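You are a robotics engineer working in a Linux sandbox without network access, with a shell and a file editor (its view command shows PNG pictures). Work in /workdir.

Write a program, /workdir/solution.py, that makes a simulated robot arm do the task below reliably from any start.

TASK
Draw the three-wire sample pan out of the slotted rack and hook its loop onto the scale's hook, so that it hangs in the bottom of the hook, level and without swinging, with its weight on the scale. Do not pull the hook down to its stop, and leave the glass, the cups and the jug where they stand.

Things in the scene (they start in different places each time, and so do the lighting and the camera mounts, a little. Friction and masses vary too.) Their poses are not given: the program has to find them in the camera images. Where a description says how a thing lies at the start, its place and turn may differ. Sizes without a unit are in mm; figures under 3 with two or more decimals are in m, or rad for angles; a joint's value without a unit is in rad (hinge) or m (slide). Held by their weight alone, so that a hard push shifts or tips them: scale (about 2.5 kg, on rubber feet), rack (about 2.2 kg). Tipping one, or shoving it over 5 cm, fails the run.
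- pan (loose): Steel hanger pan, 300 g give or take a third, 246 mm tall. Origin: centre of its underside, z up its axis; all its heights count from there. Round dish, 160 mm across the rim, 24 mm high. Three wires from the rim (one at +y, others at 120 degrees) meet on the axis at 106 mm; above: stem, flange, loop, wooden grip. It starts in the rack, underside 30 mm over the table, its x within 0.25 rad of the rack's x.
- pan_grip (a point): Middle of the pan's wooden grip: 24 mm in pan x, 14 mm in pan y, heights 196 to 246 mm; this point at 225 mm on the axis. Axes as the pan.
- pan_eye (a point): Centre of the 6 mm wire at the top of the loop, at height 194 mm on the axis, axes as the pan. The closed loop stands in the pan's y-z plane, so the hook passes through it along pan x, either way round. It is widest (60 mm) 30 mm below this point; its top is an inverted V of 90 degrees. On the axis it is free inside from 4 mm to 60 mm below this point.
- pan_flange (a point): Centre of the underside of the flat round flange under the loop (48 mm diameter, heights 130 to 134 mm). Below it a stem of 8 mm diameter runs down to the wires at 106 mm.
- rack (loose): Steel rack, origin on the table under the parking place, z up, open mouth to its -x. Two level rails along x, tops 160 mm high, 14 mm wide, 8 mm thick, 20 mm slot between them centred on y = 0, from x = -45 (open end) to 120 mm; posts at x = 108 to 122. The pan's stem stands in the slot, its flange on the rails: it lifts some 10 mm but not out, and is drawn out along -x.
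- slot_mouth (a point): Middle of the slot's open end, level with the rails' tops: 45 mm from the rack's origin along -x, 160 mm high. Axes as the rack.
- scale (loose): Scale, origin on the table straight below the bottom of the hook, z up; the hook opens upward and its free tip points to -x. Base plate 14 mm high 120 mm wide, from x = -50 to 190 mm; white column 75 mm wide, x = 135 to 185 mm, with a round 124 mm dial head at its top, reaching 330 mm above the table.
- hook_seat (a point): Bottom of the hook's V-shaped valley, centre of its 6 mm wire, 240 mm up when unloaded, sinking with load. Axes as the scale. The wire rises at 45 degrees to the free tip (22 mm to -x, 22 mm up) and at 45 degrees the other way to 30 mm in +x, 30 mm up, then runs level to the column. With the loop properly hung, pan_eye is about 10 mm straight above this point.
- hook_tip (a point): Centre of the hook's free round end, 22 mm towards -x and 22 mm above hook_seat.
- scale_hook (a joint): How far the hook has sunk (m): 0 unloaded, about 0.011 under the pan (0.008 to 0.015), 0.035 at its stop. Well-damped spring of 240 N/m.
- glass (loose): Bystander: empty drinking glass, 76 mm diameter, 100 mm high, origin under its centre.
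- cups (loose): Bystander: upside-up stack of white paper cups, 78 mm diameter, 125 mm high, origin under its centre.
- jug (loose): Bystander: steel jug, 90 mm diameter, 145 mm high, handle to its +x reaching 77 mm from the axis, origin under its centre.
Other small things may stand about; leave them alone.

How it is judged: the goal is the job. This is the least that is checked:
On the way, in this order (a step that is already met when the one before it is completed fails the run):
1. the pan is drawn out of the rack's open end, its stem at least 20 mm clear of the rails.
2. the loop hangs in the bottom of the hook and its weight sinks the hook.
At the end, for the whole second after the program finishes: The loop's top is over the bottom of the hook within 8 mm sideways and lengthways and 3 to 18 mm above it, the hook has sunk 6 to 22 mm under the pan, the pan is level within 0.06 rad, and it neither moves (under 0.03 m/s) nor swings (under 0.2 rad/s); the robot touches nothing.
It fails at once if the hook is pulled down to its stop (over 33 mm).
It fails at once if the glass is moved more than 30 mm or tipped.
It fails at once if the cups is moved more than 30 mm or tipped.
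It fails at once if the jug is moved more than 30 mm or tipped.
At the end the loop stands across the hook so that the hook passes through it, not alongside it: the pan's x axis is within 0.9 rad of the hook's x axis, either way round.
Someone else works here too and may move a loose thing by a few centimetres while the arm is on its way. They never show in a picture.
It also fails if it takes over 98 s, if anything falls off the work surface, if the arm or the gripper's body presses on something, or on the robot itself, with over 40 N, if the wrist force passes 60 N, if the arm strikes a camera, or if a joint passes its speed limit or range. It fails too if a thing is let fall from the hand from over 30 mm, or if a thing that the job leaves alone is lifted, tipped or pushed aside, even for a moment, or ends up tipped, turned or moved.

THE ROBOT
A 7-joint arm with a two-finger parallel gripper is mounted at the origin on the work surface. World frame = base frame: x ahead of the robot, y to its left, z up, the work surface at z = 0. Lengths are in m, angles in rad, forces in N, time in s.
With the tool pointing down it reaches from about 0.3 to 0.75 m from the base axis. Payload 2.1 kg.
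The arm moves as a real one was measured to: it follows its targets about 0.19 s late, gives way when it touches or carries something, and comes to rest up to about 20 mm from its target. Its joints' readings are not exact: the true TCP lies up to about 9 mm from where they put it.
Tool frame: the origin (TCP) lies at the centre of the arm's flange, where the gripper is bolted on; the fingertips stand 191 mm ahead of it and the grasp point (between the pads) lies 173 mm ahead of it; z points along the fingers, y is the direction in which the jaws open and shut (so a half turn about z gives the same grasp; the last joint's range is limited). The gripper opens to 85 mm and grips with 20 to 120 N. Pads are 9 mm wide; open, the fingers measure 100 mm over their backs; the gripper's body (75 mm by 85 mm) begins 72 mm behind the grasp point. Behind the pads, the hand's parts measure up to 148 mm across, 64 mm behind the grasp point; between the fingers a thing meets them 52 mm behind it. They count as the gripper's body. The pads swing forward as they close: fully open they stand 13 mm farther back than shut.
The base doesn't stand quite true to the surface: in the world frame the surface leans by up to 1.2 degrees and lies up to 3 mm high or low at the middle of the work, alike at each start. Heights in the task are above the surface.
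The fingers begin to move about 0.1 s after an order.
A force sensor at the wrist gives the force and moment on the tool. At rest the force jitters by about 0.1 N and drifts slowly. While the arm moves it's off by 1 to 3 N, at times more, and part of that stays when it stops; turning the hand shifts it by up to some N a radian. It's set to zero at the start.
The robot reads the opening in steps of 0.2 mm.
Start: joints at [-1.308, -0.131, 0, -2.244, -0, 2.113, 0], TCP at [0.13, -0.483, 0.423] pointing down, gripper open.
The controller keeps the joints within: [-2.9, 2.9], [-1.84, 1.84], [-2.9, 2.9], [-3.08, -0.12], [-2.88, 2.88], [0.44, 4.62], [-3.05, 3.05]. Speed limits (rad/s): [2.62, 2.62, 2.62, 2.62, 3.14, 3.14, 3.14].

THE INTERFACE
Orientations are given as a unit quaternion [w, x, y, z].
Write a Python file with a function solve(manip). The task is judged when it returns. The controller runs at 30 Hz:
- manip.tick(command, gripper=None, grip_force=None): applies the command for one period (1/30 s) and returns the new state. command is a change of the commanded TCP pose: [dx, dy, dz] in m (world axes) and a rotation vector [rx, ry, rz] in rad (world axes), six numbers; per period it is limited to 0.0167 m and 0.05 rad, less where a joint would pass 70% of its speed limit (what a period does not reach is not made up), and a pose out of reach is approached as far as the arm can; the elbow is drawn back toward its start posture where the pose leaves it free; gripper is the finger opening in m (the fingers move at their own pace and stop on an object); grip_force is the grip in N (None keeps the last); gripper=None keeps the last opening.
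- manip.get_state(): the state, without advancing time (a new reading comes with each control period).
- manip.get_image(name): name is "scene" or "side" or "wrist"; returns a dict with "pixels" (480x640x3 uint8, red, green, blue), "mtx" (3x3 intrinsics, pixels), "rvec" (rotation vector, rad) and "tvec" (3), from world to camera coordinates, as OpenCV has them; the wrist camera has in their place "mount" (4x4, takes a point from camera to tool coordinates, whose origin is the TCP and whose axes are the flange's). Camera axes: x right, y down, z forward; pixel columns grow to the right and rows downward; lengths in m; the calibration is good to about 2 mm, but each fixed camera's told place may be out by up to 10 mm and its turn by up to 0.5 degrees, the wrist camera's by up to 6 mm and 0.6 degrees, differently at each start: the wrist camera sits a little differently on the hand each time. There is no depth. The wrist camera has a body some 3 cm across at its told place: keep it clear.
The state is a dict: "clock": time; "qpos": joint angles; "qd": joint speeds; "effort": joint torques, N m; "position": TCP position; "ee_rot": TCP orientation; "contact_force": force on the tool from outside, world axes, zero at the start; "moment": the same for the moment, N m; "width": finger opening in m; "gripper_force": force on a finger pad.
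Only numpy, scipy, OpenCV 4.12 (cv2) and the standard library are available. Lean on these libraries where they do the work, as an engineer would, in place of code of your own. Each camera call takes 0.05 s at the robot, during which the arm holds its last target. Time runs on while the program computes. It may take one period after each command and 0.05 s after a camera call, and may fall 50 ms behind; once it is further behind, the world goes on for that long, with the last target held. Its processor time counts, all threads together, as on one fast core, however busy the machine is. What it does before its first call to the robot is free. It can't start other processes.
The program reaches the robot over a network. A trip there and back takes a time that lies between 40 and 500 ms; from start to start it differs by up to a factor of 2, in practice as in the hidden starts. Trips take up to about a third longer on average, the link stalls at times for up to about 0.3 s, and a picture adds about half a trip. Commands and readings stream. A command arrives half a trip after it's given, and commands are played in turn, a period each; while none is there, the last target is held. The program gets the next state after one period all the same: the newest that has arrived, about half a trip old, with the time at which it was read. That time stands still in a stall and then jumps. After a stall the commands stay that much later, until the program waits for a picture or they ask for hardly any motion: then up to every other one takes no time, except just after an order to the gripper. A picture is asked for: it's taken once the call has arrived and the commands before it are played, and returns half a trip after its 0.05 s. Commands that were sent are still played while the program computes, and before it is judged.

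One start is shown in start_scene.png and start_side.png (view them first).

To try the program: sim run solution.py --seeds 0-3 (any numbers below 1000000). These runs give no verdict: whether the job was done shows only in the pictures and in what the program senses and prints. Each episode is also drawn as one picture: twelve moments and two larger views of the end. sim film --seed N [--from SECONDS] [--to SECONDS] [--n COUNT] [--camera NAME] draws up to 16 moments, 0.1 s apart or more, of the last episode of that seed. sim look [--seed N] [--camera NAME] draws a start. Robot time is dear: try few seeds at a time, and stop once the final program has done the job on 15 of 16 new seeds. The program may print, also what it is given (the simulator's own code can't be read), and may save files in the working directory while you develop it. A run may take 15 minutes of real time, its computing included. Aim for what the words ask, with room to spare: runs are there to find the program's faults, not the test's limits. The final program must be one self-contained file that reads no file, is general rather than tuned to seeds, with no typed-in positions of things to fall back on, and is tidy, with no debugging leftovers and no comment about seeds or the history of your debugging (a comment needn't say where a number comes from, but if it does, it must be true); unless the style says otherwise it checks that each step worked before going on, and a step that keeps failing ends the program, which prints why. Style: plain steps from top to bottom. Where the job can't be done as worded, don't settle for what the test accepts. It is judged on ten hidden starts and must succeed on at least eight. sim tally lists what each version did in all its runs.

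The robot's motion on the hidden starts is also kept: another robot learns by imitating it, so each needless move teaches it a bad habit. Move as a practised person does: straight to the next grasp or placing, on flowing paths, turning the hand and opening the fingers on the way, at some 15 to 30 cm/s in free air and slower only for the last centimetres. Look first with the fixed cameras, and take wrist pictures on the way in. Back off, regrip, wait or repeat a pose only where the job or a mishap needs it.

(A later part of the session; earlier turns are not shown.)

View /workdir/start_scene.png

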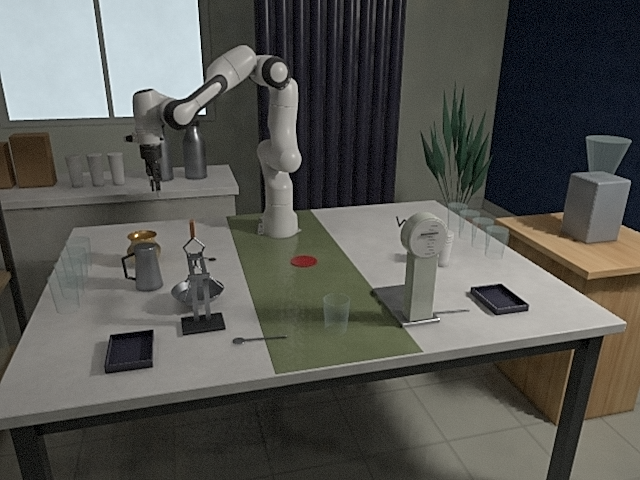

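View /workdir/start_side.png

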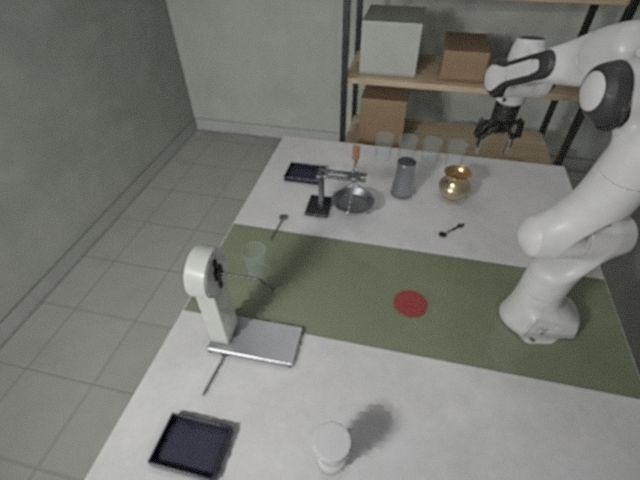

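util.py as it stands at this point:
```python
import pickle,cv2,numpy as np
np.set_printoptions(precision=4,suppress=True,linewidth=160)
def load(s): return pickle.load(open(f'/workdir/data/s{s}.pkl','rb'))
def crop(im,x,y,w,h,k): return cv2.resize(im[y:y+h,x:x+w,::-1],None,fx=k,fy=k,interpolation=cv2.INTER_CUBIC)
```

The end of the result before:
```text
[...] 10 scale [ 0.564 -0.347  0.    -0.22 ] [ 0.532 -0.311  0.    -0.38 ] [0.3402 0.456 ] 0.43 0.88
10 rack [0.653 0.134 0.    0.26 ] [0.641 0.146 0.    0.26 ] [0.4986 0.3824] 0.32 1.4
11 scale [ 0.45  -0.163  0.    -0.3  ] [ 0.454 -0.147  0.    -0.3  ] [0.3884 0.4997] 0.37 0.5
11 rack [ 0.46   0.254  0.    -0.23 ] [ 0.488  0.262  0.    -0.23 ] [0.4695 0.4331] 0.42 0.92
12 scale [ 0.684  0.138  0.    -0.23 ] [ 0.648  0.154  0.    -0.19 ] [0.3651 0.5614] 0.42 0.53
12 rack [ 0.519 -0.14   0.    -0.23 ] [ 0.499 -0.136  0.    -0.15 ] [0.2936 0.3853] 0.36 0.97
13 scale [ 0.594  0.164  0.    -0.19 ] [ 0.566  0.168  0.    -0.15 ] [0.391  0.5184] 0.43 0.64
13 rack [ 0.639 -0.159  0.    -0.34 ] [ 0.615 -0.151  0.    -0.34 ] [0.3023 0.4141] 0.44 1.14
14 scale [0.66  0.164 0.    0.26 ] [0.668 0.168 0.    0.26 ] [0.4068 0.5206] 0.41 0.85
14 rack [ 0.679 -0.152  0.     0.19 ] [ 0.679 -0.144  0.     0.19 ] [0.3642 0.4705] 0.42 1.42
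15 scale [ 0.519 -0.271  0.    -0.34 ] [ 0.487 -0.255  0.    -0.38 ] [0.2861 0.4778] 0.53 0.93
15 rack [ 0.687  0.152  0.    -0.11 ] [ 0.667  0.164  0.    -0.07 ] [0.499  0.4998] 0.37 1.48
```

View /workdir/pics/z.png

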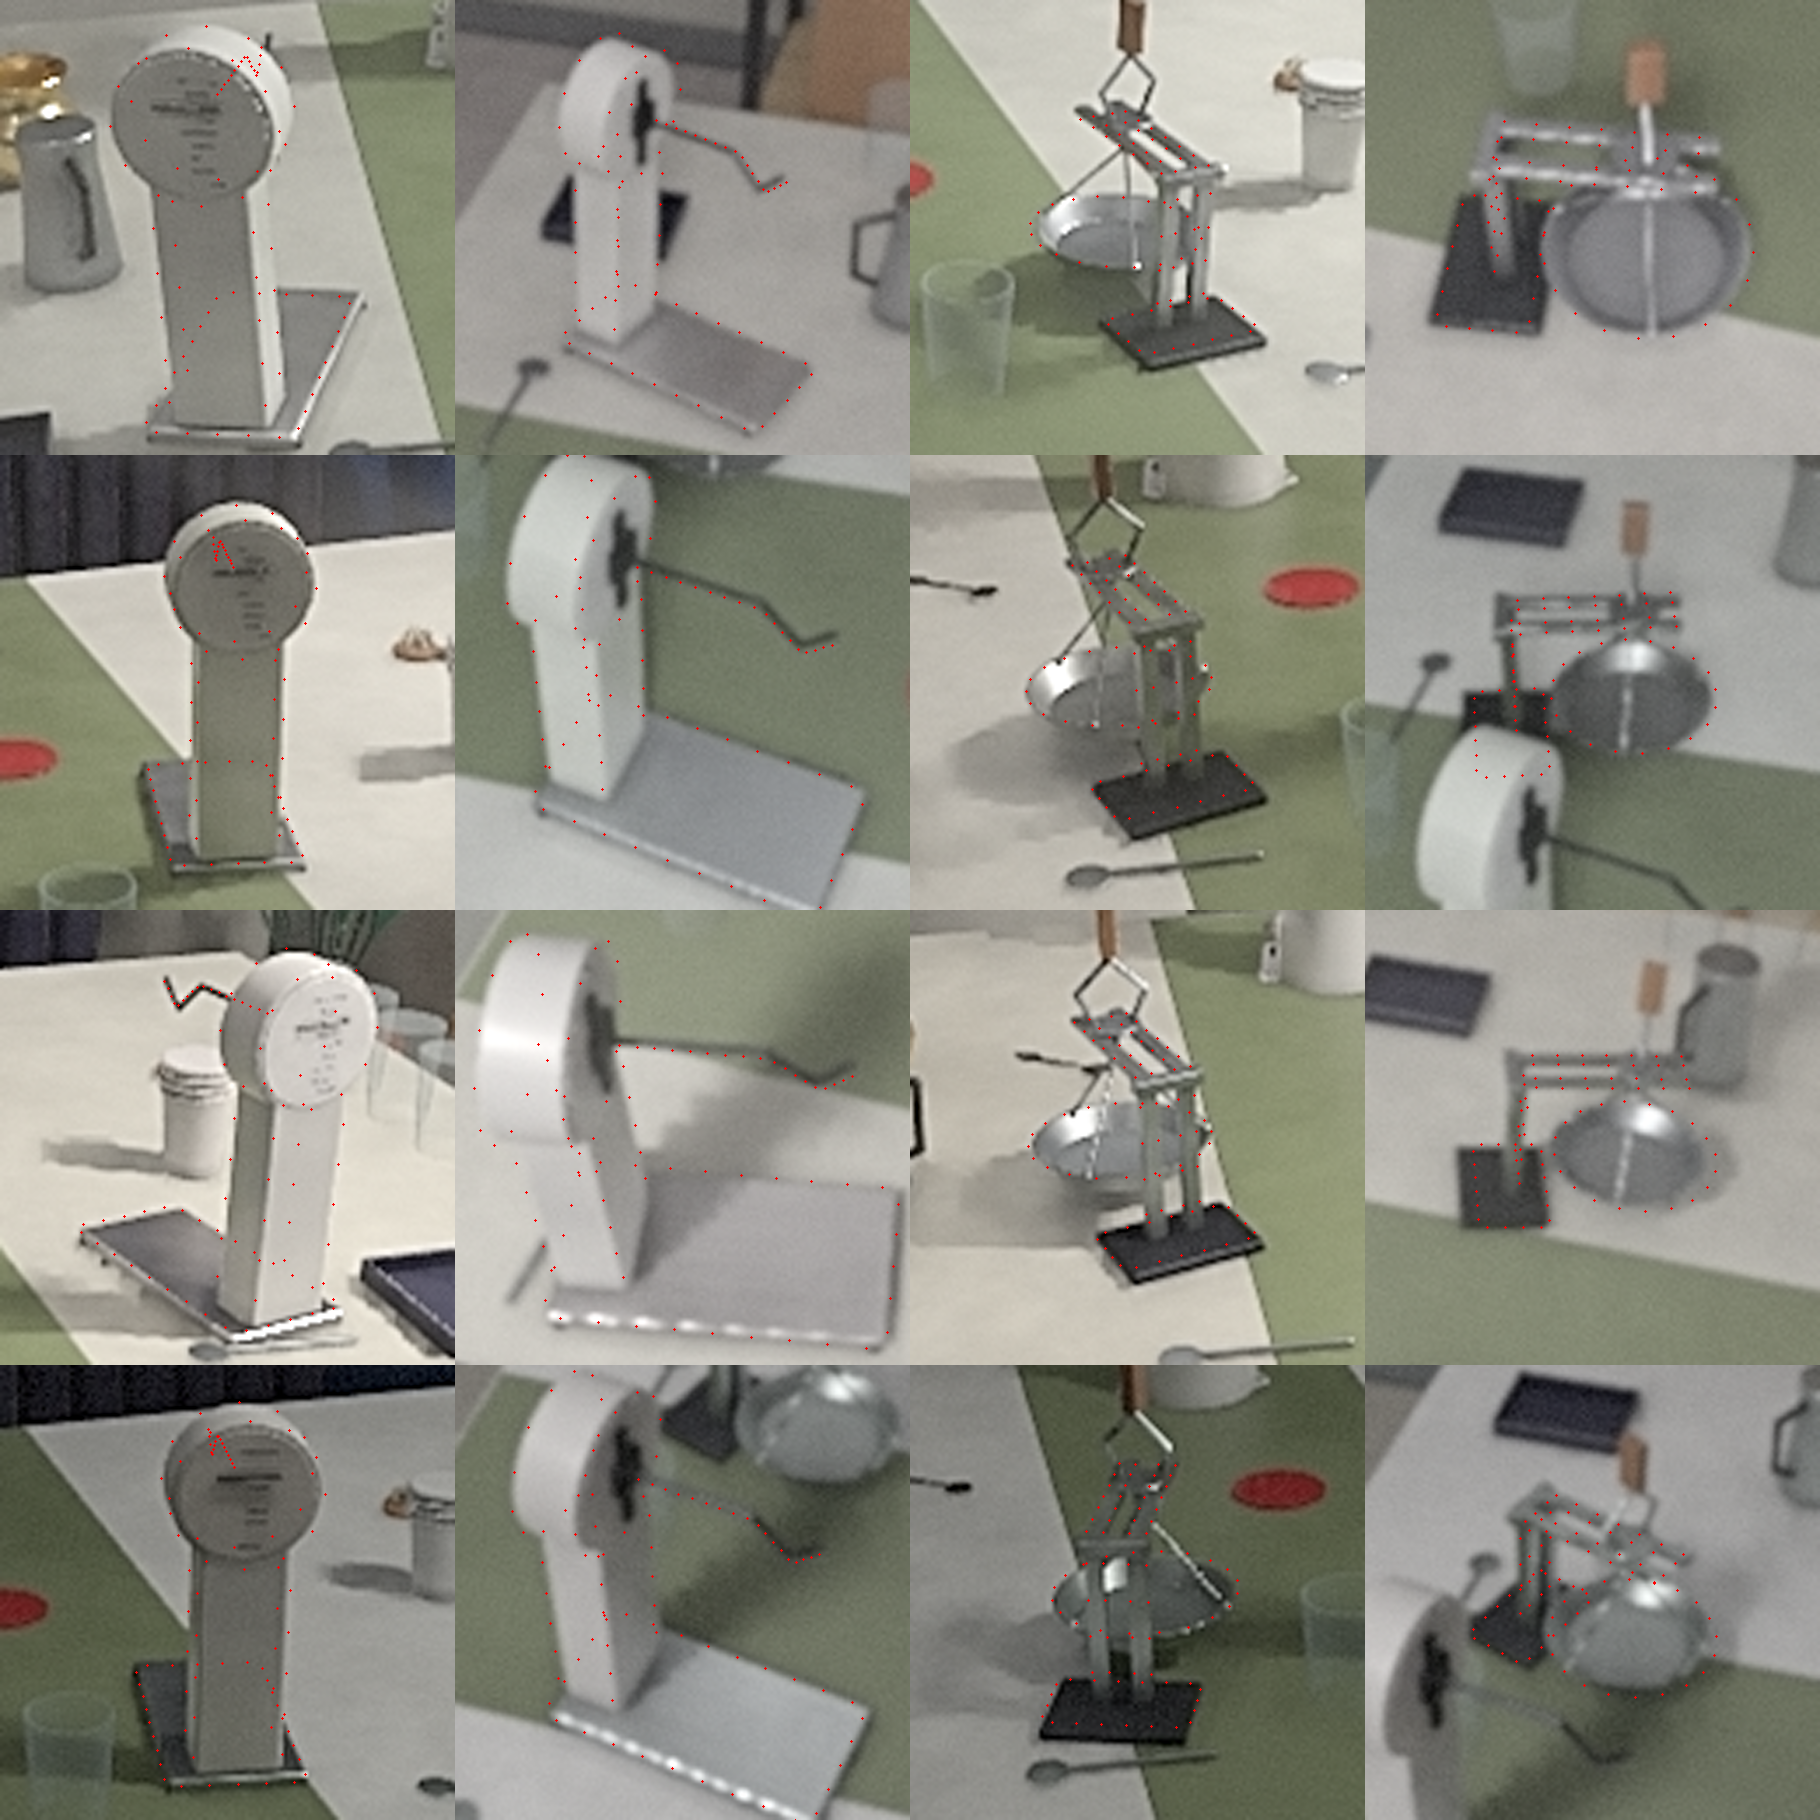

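```bash
cd /workdir; cat vis.py > e1.py; cat >> e1.py <<'E'
import pickle
def down(yaw): return Rot.from_euler('z',yaw)*Rot.from_euler('x',np.pi)
def solve(m):
    V=[fixed(m.get_image(n)) for n in('scene','side')]
    P={}
    for nm,M in(('scale',SCALE),('rack',RACK)):
        a,b=search(V,M)[0][1]; P[nm]=np.array([b[0],a[1],0,(a[3]+b[3])/2])
    print(P)
    st=m.get_state(); c=[st['position'].copy(),Rot.from_quat(st['ee_rot'],scalar_first=True)]
    log=[];pics=[]
    def tick(p,R,g=None):
        s=m.tick(np.r_[p-c[0],(R*c[1].inv()).as_rotvec()],gripper=g);c[:]=p,R;log.append((p,R.as_quat(),s))
    def go(p,yaw,T,g=None,hold=40,arc=0):
        p0,R0=c;rv=(down(yaw)*R0.inv()).as_rotvec();n=int(T*30)
        for i in range(1,n+1):
            u=i/n;s=u*u*(3-2*u)
            tick(p0+(p-p0)*s+[0,0,arc*4*s*(1-s)],Rot.from_rotvec(rv*s)*R0,g)
        for i in range(hold):tick(*c)
        im=m.get_image('wrist');pics.append((im,m.get_state(),len(log)))
    def at(p,x,y,z): return place(np.array([[x,y,z]]),p)[0]
    r,s=P['rack'],P['scale']
    go(at(r,-.04,0,.52),r[3],3.5,arc=.04)
    go(at(r,-.01,0,.485),r[3],.8)
    go(at(r,-.1,0,.5),r[3],1,g=.014)
    sg=np.sign(r[1]-s[1])
    go(at(s,-.08,sg*.12,.49),s[3],2)
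    go(at(s,-.07,sg*.06,.49),s[3],.8)
    go(at(s,-.06,0,.49),s[3],.8)
    pickle.dump((P,log,pics),open('/workdir/data/e1_%d.pkl'%(sg>0),'wb'))
E
sim run e1.py --seeds 0-1; python3 - <<'E'
from util import *
from scipy.spatial.transform import Rotation as Rot
for k in(0,1):
    P,log,pics=pickle.load(open(f'data/e1_{k}.pkl','rb'))
    ims=[p[0]['pixels'][:,:,::-1] for p in pics]
    cv2.imwrite(f'pics/z{k}.png',np.vstack([np.hstack(ims[:3]),np.hstack(ims[3:])]))
    if k==0:
      for i,(p,q,s) in enumerate(log):
        if i%5==0: print(i,round(s['clock'],2),p,(s['position']-p)*1e3,(Rot.from_quat(s['ee_rot'],scalar_first=True)*Rot.from_quat(q).inv()).as_rotvec(),s['contact_force'].round(1))
    for im,s,n in pics: print(n,s['clock'],log[n-1][2]['clock'],(s['position']-log[n-1][0])*1e3,(Rot.from_quat(s['ee_rot'],scalar_first=True)*Rot.from_quat(log[n-1][1]).inv()).as_rotvec())
try:
    import matplotlib;print('mpl')
except Exception as e: print(e)
E
```

View /workdir/pics/z0.png

View /workdir/pics/z1.png

```text
seed 0: ran (22.67 s, 0.42 s of it while the program computed)
  peaks (forces smoothed over 0.04 s; joint_speed as a share of its limit): {'wrist_N': 0.82, 'joint_speed': 0.23}
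  printed:
    {'scale': array([ 0.585, -0.309,  0.   , -0.32 ]), 'rack': array([0.589, 0.198, 0.   , 0.19 ])}
seed 1: ran (23.72 s, 0.44 s of it while the program computed)
  peaks (forces smoothed over 0.04 s; joint_speed as a share of its limit): {'wrist_N': 0.91, 'joint_speed': 0.22}
  printed:
    {'scale': array([0.604, 0.299, 0.   , 0.32 ]), 'rack': array([ 0.685, -0.204,  0.   , -0.05 ])}
seed 0 drawn, picture: /workdir/pics/film_18_0.png
seed 1 drawn, picture: /workdir/pics/film_18_1.png
2 run
0 1.47 [ 0.13   -0.4828  0.4209] [-0.1205 -0.0591 -0.062 ] [ 0.0001  0.     -0.0004] [0.  0.1 0.1]
5 1.65 [ 0.1347 -0.4802  0.4232] [-4.8587 -2.6603 -2.4039] [-0.     -0.     -0.0119] [-0.1  0.1  0.1]
10 1.8 [ 0.1457 -0.4742  0.4286] [-15.7465  -8.5882  -7.7793] [ 0.0001  0.0001 -0.0385] [-0.  -0.1  0.2]
15 1.95 [ 0.1621 -0.4653  0.4364] [-32.2277 -17.5649 -15.5798] [ 0.0002  0.0002 -0.0788] [ 0.   0.1 -0. ]
20 2.15 [ 0.1835 -0.4536  0.446 ] [-52.151  -28.8304 -25.2216] [ 0.0003  0.0003 -0.1279] [-0.5  0.4 -0.3]
25 2.3 [ 0.209  -0.4397  0.4568] [-70.7763 -40.7919 -35.9402] [ 0.0002  0.0006 -0.1759] [ 0.2  0.2 -0.1]
30 2.49 [ 0.2381 -0.4239  0.4682] [-81.5416 -49.8564 -43.1599] [-0.0061  0.0003 -0.2083] [ 0.2  0.5 -0.3]
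35 2.62 [ 0.27   -0.4064  0.4795] [-98.356  -59.2798 -48.648 ] [-0.0089  0.0013 -0.2528] [1.  0.5 1.3]
40 2.82 [ 0.3042 -0.3878  0.4902] [-106.8224  -62.2318  -47.8223] [-0.0127  0.0033 -0.278 ] [-0.7 -0.1  1.1]
45 2.99 [ 0.3399 -0.3684  0.4999] [-113.566   -65.0581  -45.4146] [-0.0144  0.002  -0.2986] [-0.7  0.4 -0.3]
50 3.16 [ 0.3764 -0.3484  0.5082] [-118.7851  -67.1275  -41.8752] [-0.0158  0.0001 -0.3136] [1.5 0.2 0.1]
55 3.33 [ 0.4132 -0.3284  0.515 ] [-122.4775  -67.784   -37.2277] [-0.0173 -0.0021 -0.3227] [ 0.6  1.6 -0.9]
60 3.48 [ 0.4495 -0.3086  0.52  ] [-127.4809  -66.4392  -30.6305] [-0.0215 -0.0056 -0.3307] [ 1.7  1.6 -0.6]
65 3.63 [ 0.4846 -0.2895  0.5234] [-132.4905  -64.8268  -23.5264] [-0.026  -0.0094 -0.3376] [ 1.7  2.  -1.4]
70 3.83 [ 0.518  -0.2713  0.5253] [-125.6641  -58.4797  -15.9609] [-0.025  -0.0149 -0.3185] [ 2.   2.3 -0.2]
75 3.98 [ 0.5489 -0.2544  0.5258] [-126.7839  -58.7261  -12.2319] [-0.018  -0.019  -0.3203] [-0.   3.1 -1.9]
80 4.14 [ 0.5766 -0.2393  0.5253] [-120.4317  -55.0523   -7.7286] [-0.0062 -0.0246 -0.304 ] [2.2 3.7 0.9]
85 4.31 [ 0.6005 -0.2263  0.5241] [-110.3921  -49.021    -3.764 ] [-0.0013 -0.0257 -0.2784] [ 3.   3.  -0.3]
90 4.49 [ 0.62   -0.2156  0.5226] [-94.7177 -40.3119  -0.9764] [-0.     -0.0245 -0.2387] [1.5 4.9 1. ]
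95 4.65 [ 0.6343 -0.2078  0.5212] [-81.233  -33.3468   0.2027] [ 0.001  -0.023  -0.2048] [3.  3.2 0.5]
100 4.8 [ 0.6429 -0.2032  0.5203] [-65.9878 -25.734    0.1603] [ 0.0021 -0.0214 -0.1674] [1.6 4.3 0.8]
105 4.98 [ 0.645 -0.202  0.52 ] [-42.9796 -13.8097  -1.3717] [ 0.0042 -0.0199 -0.1119] [0.9 3.7 1.2]
110 5.15 [ 0.645 -0.202  0.52 ] [-24.6467  -4.3283  -3.1017] [ 0.0073 -0.019  -0.0686] [1.8 4.5 0.6]
115 5.33 [ 0.645 -0.202  0.52 ] [-11.2089   1.3936  -4.6037] [ 0.0101 -0.0185 -0.0384] [1.  4.8 0.5]
120 5.47 [ 0.645 -0.202  0.52 ] [-4.8038  2.9285 -5.5326] [ 0.0105 -0.0177 -0.0255] [1.6 5.1 0. ]
125 5.62 [ 0.645 -0.202  0.52 ] [-2.7191  2.3112 -5.624 ] [ 0.007  -0.0166 -0.0217] [1.3 5.4 0. ]
130 5.81 [ 0.645 -0.202  0.52 ] [-2.4093  1.2108 -4.8725] [ 0.0004 -0.0152 -0.0204] [1.2 4.9 0. ]
135 5.97 [ 0.645 -0.202  0.52 ] [-2.1968  0.938  -4.6701] [-0.0052 -0.0139 -0.0198] [1.  5.2 0. ]
140 6.14 [ 0.645 -0.202  0.52 ] [-1.9518  0.9431 -4.862 ] [-0.0102 -0.0124 -0.0192] [1.4 5.4 0.1]
145 6.96 [ 0.6452 -0.202   0.5198] [-1.4555  0.741  -5.21  ] [-0.0146 -0.0104 -0.0185] [1.3 5.5 0.1]
150 7.12 [ 0.6497 -0.2022  0.5145] [-5.9509  1.0163  0.0961] [-0.0148 -0.0104 -0.0185] [1.5 5.4 0.3]
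155 7.29 [ 0.6582 -0.2027  0.5047] [-14.3811   1.4248   9.9587] [-0.0148 -0.0104 -0.0185] [1.5 5.2 0.1]
160 7.45 [ 0.6672 -0.2031  0.4941] [-23.4725   1.8279  20.5648] [-0.0148 -0.0104 -0.0186] [1.6 5.2 0.1]
165 7.6 [ 0.6737 -0.2034  0.4865] [-29.7643   2.1837  27.6641] [-0.0146 -0.0097 -0.0189] [1.3 5.3 0.3]
170 7.78 [ 0.675  -0.2035  0.485 ] [-27.4191   2.7247  23.749 ] [-0.0134 -0.0044 -0.0177] [1.  4.4 1.1]
175 7.96 [ 0.675  -0.2035  0.485 ] [-19.72     2.831   12.6075] [-0.0106  0.005  -0.0148] [2.  5.7 0.6]
180 8.12 [ 0.675  -0.2035  0.485 ] [-11.5771   2.3429   1.2455] [-0.0078  0.0131 -0.0128] [ 2.2  5.1 -0.1]
185 8.29 [ 0.675  -0.2035  0.485 ] [-6.1316  1.76   -5.2863] [-0.0063  0.016  -0.0127] [1.2 5.3 0.1]
190 8.43 [ 0.675  -0.2035  0.485 ] [-4.5864  1.3735 -5.7111] [-0.0065  0.0142 -0.0141] [ 1.6  5.3 -0.2]
195 8.63 [ 0.675  -0.2035  0.485 ] [-4.1448  1.2384 -3.9441] [-0.0072  0.0105 -0.0162] [1.3 5.3 0.2]
200 8.8 [ 0.675  -0.2035  0.485 ] [-4.0563  1.2198 -3.6588] [-0.0074  0.0099 -0.0178] [ 1.3  5.1 -0.2]
205 8.97 [ 0.675  -0.2035  0.485 ] [-4.0107  1.3061 -3.7509] [-0.0073  0.0101 -0.0183] [1.4 5.1 0.1]
210 9.82 [ 0.6739 -0.2034  0.4852] [-2.7651  1.2626 -4.0987] [-0.0074  0.0104 -0.0184] [1.4 5.2 0.1]
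215 9.97 [ 0.6626 -0.2029  0.4871] [ 8.4972  0.7579 -5.9481] [-0.0073  0.0104 -0.0183] [1.4 5.2 0. ]
220 10.12 [ 0.6434 -0.2019  0.4903] [27.7216 -0.2886 -9.2405] [-0.0074  0.0105 -0.0184] [1.4 5.2 0.2]
225 10.27 [ 0.6211 -0.2008  0.494 ] [ 49.9532  -1.4382 -12.8986] [-0.0073  0.0104 -0.0185] [ 1.5  5.2 -0.1]
230 10.45 [ 0.6009 -0.1998  0.4974] [ 69.9485  -3.2506 -16.2859] [-0.0066  0.0102 -0.0181] [1.7 5.4 0.3]
235 10.6 [ 0.5876 -0.1991  0.4996] [ 79.2548  -5.3385 -18.294 ] [-0.0061  0.0118 -0.0175] [ 3.1  5.  -0.5]
240 10.81 [ 0.5851 -0.199   0.5   ] [ 63.3154  -5.3136 -13.8507] [-0.0081  0.0139 -0.0165] [ 1.3  5.7 -0.6]
245 10.96 [ 0.5851 -0.199   0.5   ] [44.4486 -3.89   -7.8154] [-0.0095  0.0156 -0.0163] [1.7 5.4 1.6]
250 11.14 [ 0.5851 -0.199   0.5   ] [22.7084 -1.7318 -2.2252] [-0.0102  0.0172 -0.0162] [ 1.5  5.3 -0.3]
255 11.3 [ 0.5851 -0.199   0.5   ] [11.0982 -0.0783 -0.5641] [-0.0103  0.0176 -0.0163] [0.9 5.5 0.2]
260 11.46 [ 0.5851 -0.199   0.5   ] [ 7.4788  0.9169 -1.5859] [-0.0103  0.0178 -0.0161] [1.7 5.1 0. ]
265 11.62 [ 0.5851 -0.199   0.5   ] [ 7.144   1.0328 -3.4533] [-0.0098  0.0186 -0.0161] [ 1.4  5.1 -0.3]
270 11.82 [ 0.5851 -0.199   0.5   ] [ 7.0073  0.8436 -4.0188] [-0.0095  0.0189 -0.0162] [ 1.7  5.  -0.1]
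275 11.98 [ 0.5851 -0.199   0.5   ] [ 6.9716  0.6487 -3.9752] [-0.0093  0.0185 -0.0163] [ 1.8  4.8 -0.2]
280 12.77 [ 0.5851 -0.1978  0.5   ] [ 6.8144 -1.1844 -3.9712] [-0.0086  0.0183 -0.0179] [1.6 5.  0.2]
285 12.94 [ 0.5844 -0.1855  0.4996] [  7.4906 -13.5094  -3.631 ] [-0.0087  0.0183 -0.0307] [1.7 5.  0.1]
290 13.11 [ 0.5831 -0.1617  0.499 ] [  8.7594 -37.3828  -2.9793] [-0.0089  0.0182 -0.0553] [1.6 5.1 0.2]
295 13.26 [ 0.5814 -0.1289  0.498 ] [ 10.5245 -70.0124  -2.0664] [-0.0088  0.0179 -0.0886] [1.8 5.2 0.1]
300 13.43 [ 0.5792 -0.0896  0.497 ] [  12.4418 -104.9594   -1.7123] [-0.0068  0.0178 -0.1225] [ 1.2  4.1 -0.1]
305 13.57 [ 0.5769 -0.0464  0.4957] [  15.0191 -135.0835   -1.137 ] [-0.0056  0.018  -0.1468] [1.5 3.7 0.7]
310 13.78 [ 0.5745 -0.0016  0.4945] [  17.4781 -143.2627   -0.405 ] [-0.0027  0.0177 -0.1351] [2.  4.  0.4]
315 13.92 [0.5721 0.0421 0.4933] [  18.736  -154.3661    0.4182] [-0.0014  0.0176 -0.138 ] [1.1 4.7 0.7]
320 14.1 [0.57   0.0824 0.4922] [  18.1534 -150.3078    0.9706] [-0.0014  0.0172 -0.1338] [1.3 5.9 0.6]
325 14.26 [0.5681 0.1167 0.4912] [  17.1109 -149.0062    1.0079] [-0.002   0.0168 -0.131 ] [0.7 4.  1.8]
330 14.43 [0.5667 0.1425 0.4905] [  15.3304 -128.1336    0.2132] [-0.0021  0.0164 -0.1104] [ 1.   6.6 -0.2]
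335 14.6 [0.5659 0.1573 0.4901] [ 12.4543 -98.0976  -0.6353] [-0.0014  0.0156 -0.0814] [ 1.8  7.1 -0.8]
340 14.78 [0.5658 0.1599 0.49  ] [  6.8772 -58.7381  -0.5236] [-0.0002  0.0135 -0.0417] [ 1.7  6.  -0.3]
345 14.88 [0.5658 0.1599 0.49  ] [  3.4166 -40.1373  -0.3799] [ 0.0004  0.0122 -0.0225] [1.4 6.3 1.5]
350 15.12 [0.5658 0.1599 0.49  ] [ -3.1768 -10.3144  -0.5597] [0.0012 0.0099 0.0091] [ 0.1  6.9 -0.1]
355 15.28 [0.5658 0.1599 0.49  ] [-4.8324 -2.1577 -1.5975] [0.0016 0.0101 0.0183] [ 0.4  7.4 -0.3]
360 15.42 [0.5658 0.1599 0.49  ] [-4.7652 -1.4701 -2.2013] [0.0015 0.0105 0.0192] [0.9 6.4 0.2]
365 15.62 [0.5658 0.1599 0.49  ] [-4.2583 -2.9646 -2.3817] [0.0006 0.0104 0.0163] [ 0.6  6.4 -0.1]
370 15.78 [0.5658 0.1599 0.49  ] [-4.2011 -3.0613 -2.4573] [-0.0002  0.0102  0.0159] [ 0.7  6.6 -0.3]
375 15.94 [0.5658 0.1599 0.49  ] [-4.2278 -2.8275 -2.5584] [-0.0011  0.01    0.0162] [ 0.7  6.5 -0. ]
380 16.73 [0.5656 0.1611 0.49  ] [-3.983  -3.9059 -2.7983] [-0.0038  0.0095  0.0155] [0.5 6.5 0.1]
385 16.88 [0.5639 0.1723 0.49  ] [ -2.2364 -15.0579  -2.8057] [-0.0039  0.0094  0.0155] [0.4 6.5 0. ]
390 17.07 [0.5611 0.19   0.49  ] [  0.5349 -32.7919  -2.7853] [-0.0039  0.0094  0.0154] [ 0.4  6.5 -0.1]
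395 17.23 [0.5584 0.2077 0.49  ] [  3.1529 -49.9017  -2.7809] [-0.004   0.0093  0.0164] [ 0.7  6.2 -0. ]
400 17.41 [0.5566 0.2188 0.49  ] [  3.0951 -54.2846  -2.8986] [-0.004   0.0089  0.0192] [ 0.5  5.4 -0.4]
405 17.57 [0.5564 0.22   0.49  ] [ -0.0498 -40.4853  -2.8741] [-0.0036  0.008   0.0199] [ 0.4  6.6 -0.3]
410 17.74 [0.5564 0.22   0.49  ] [ -3.6304 -20.8183  -2.9608] [-0.0021  0.0065  0.0206] [ 0.4  8.1 -0. ]
415 17.91 [0.5564 0.22   0.49  ] [-5.7175 -6.9505 -3.2744] [-0.0006  0.0057  0.0211] [ 0.8  7.3 -0.2]
420 18.07 [0.5564 0.22   0.49  ] [-5.7866 -2.7441 -3.6081] [0.0001 0.0055 0.0214] [0.7 7.  0.1]
425 18.23 [0.5564 0.22   0.49  ] [-5.1419 -3.1964 -3.6346] [0.0002 0.0053 0.0202] [0.5 6.4 0.3]
430 18.39 [0.5564 0.22   0.49  ] [-4.7912 -3.8342 -3.4373] [-0.0003  0.0046  0.0188] [ 0.9  6.4 -0.1]
435 18.56 [0.5564 0.22   0.49  ] [-4.7669 -3.8195 -3.4508] [-0.0009  0.0045  0.0186] [ 0.5  6.3 -0.1]
440 18.74 [0.5564 0.22   0.49  ] [-4.7998 -3.6684 -3.4463] [-0.0016  0.0041  0.0186] [0.6 6.6 0.1]
445 19.59 [0.556  0.2226 0.49  ] [-4.3448 -6.211  -3.4962] [-0.0039  0.0033  0.0181] [ 0.7  6.2 -0. ]
450 19.74 [0.554  0.2356 0.49  ] [ -2.3049 -19.2369  -3.4936] [-0.0039  0.0033  0.018 ] [0.6 6.3 0.1]
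455 19.93 [0.5512 0.2538 0.49  ] [  0.5201 -37.4182  -3.4903] [-0.004   0.0032  0.0181] [ 0.7  6.4 -0.3]
460 20.06 [0.5485 0.2707 0.49  ] [  2.9882 -53.6225  -3.3897] [-0.0039  0.003   0.0192] [0.1 6.2 0.2]
465 20.23 [0.5471 0.2798 0.49  ] [  2.873  -54.75    -3.0767] [-0.003   0.0016  0.0199] [1.1 7.  0.2]
470 20.42 [0.547  0.2801 0.49  ] [ -0.4027 -36.6369  -3.0304] [-0.0008 -0.001   0.0201] [ 1.   6.9 -0.6]
475 20.58 [0.547  0.2801 0.49  ] [ -3.326  -18.3391  -3.4679] [ 0.0018 -0.0031  0.0205] [ 0.1  5.8 -0. ]
480 20.73 [0.547  0.2801 0.49  ] [-4.6412 -6.8812 -4.0039] [ 0.0037 -0.0044  0.0209] [0.6 6.9 0.3]
485 20.9 [0.547  0.2801 0.49  ] [-4.2032 -3.2838 -4.41  ] [ 0.0045 -0.0049  0.0209] [ 0.6  6.  -0.3]
490 21.09 [0.547  0.2801 0.49  ] [-3.8056 -3.0782 -4.1894] [ 0.005  -0.0056  0.0209] [ 0.7  6.4 -0. ]
495 21.23 [0.547  0.2801 0.49  ] [-3.6414 -3.237  -4.0402] [ 0.0051 -0.0059  0.0206] [ 0.5  6.5 -0.1]
500 21.42 [0.547  0.2801 0.49  ] [-3.4383 -3.6313 -4.0055] [ 0.0046 -0.0061  0.0197] [0.7 6.6 0.2]
505 21.52 [0.547  0.2801 0.49  ] [-3.3826 -3.7236 -4.019 ] [ 0.0042 -0.0064  0.0195] [0.6 6.6 0.1]
145 6.925 6.2833 [-1.3298  0.7124 -5.3843] [-0.0146 -0.0104 -0.0185]
209 9.75 9.0583 [-3.8999  1.331  -3.9142] [-0.0073  0.0104 -0.0184]
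279 12.7 12.0667 [ 6.7532 -0.0024 -4.0405] [-0.0085  0.0184 -0.0168]
379 16.6417 16.0417 [-4.1424 -2.7611 -2.7677] [-0.0037  0.0094  0.0153]
443 19.475 18.8 [-4.756  -3.6323 -3.4893] [-0.0038  0.0033  0.0181]
507 22.2083 21.625 [-3.3964 -3.5815 -4.1151] [ 0.0019 -0.0074  0.019 ]
145 6.575 6.0417 [-2.7442 -1.9296 -5.2093] [ 0.0115 -0.0093  0.0106]
209 9.1833 8.7083 [-4.0902 -2.4457 -4.2224] [0.0036 0.0097 0.0079]
279 12.0417 11.5417 [ 5.3976  0.0264 -2.5047] [-0.0129  0.0126  0.017 ]
379 15.9167 15.3917 [-4.4978  2.8255 -4.0303] [-0.0084 -0.0008 -0.0135]
443 18.5833 18.0333 [-3.8808  3.2938 -4.2034] [-0.0138 -0.0051 -0.0153]
507 21.2333 20.6667 [-2.795   3.382  -4.5858] [-0.0194 -0.0102 -0.0161]
No module named 'matplotlib'
```

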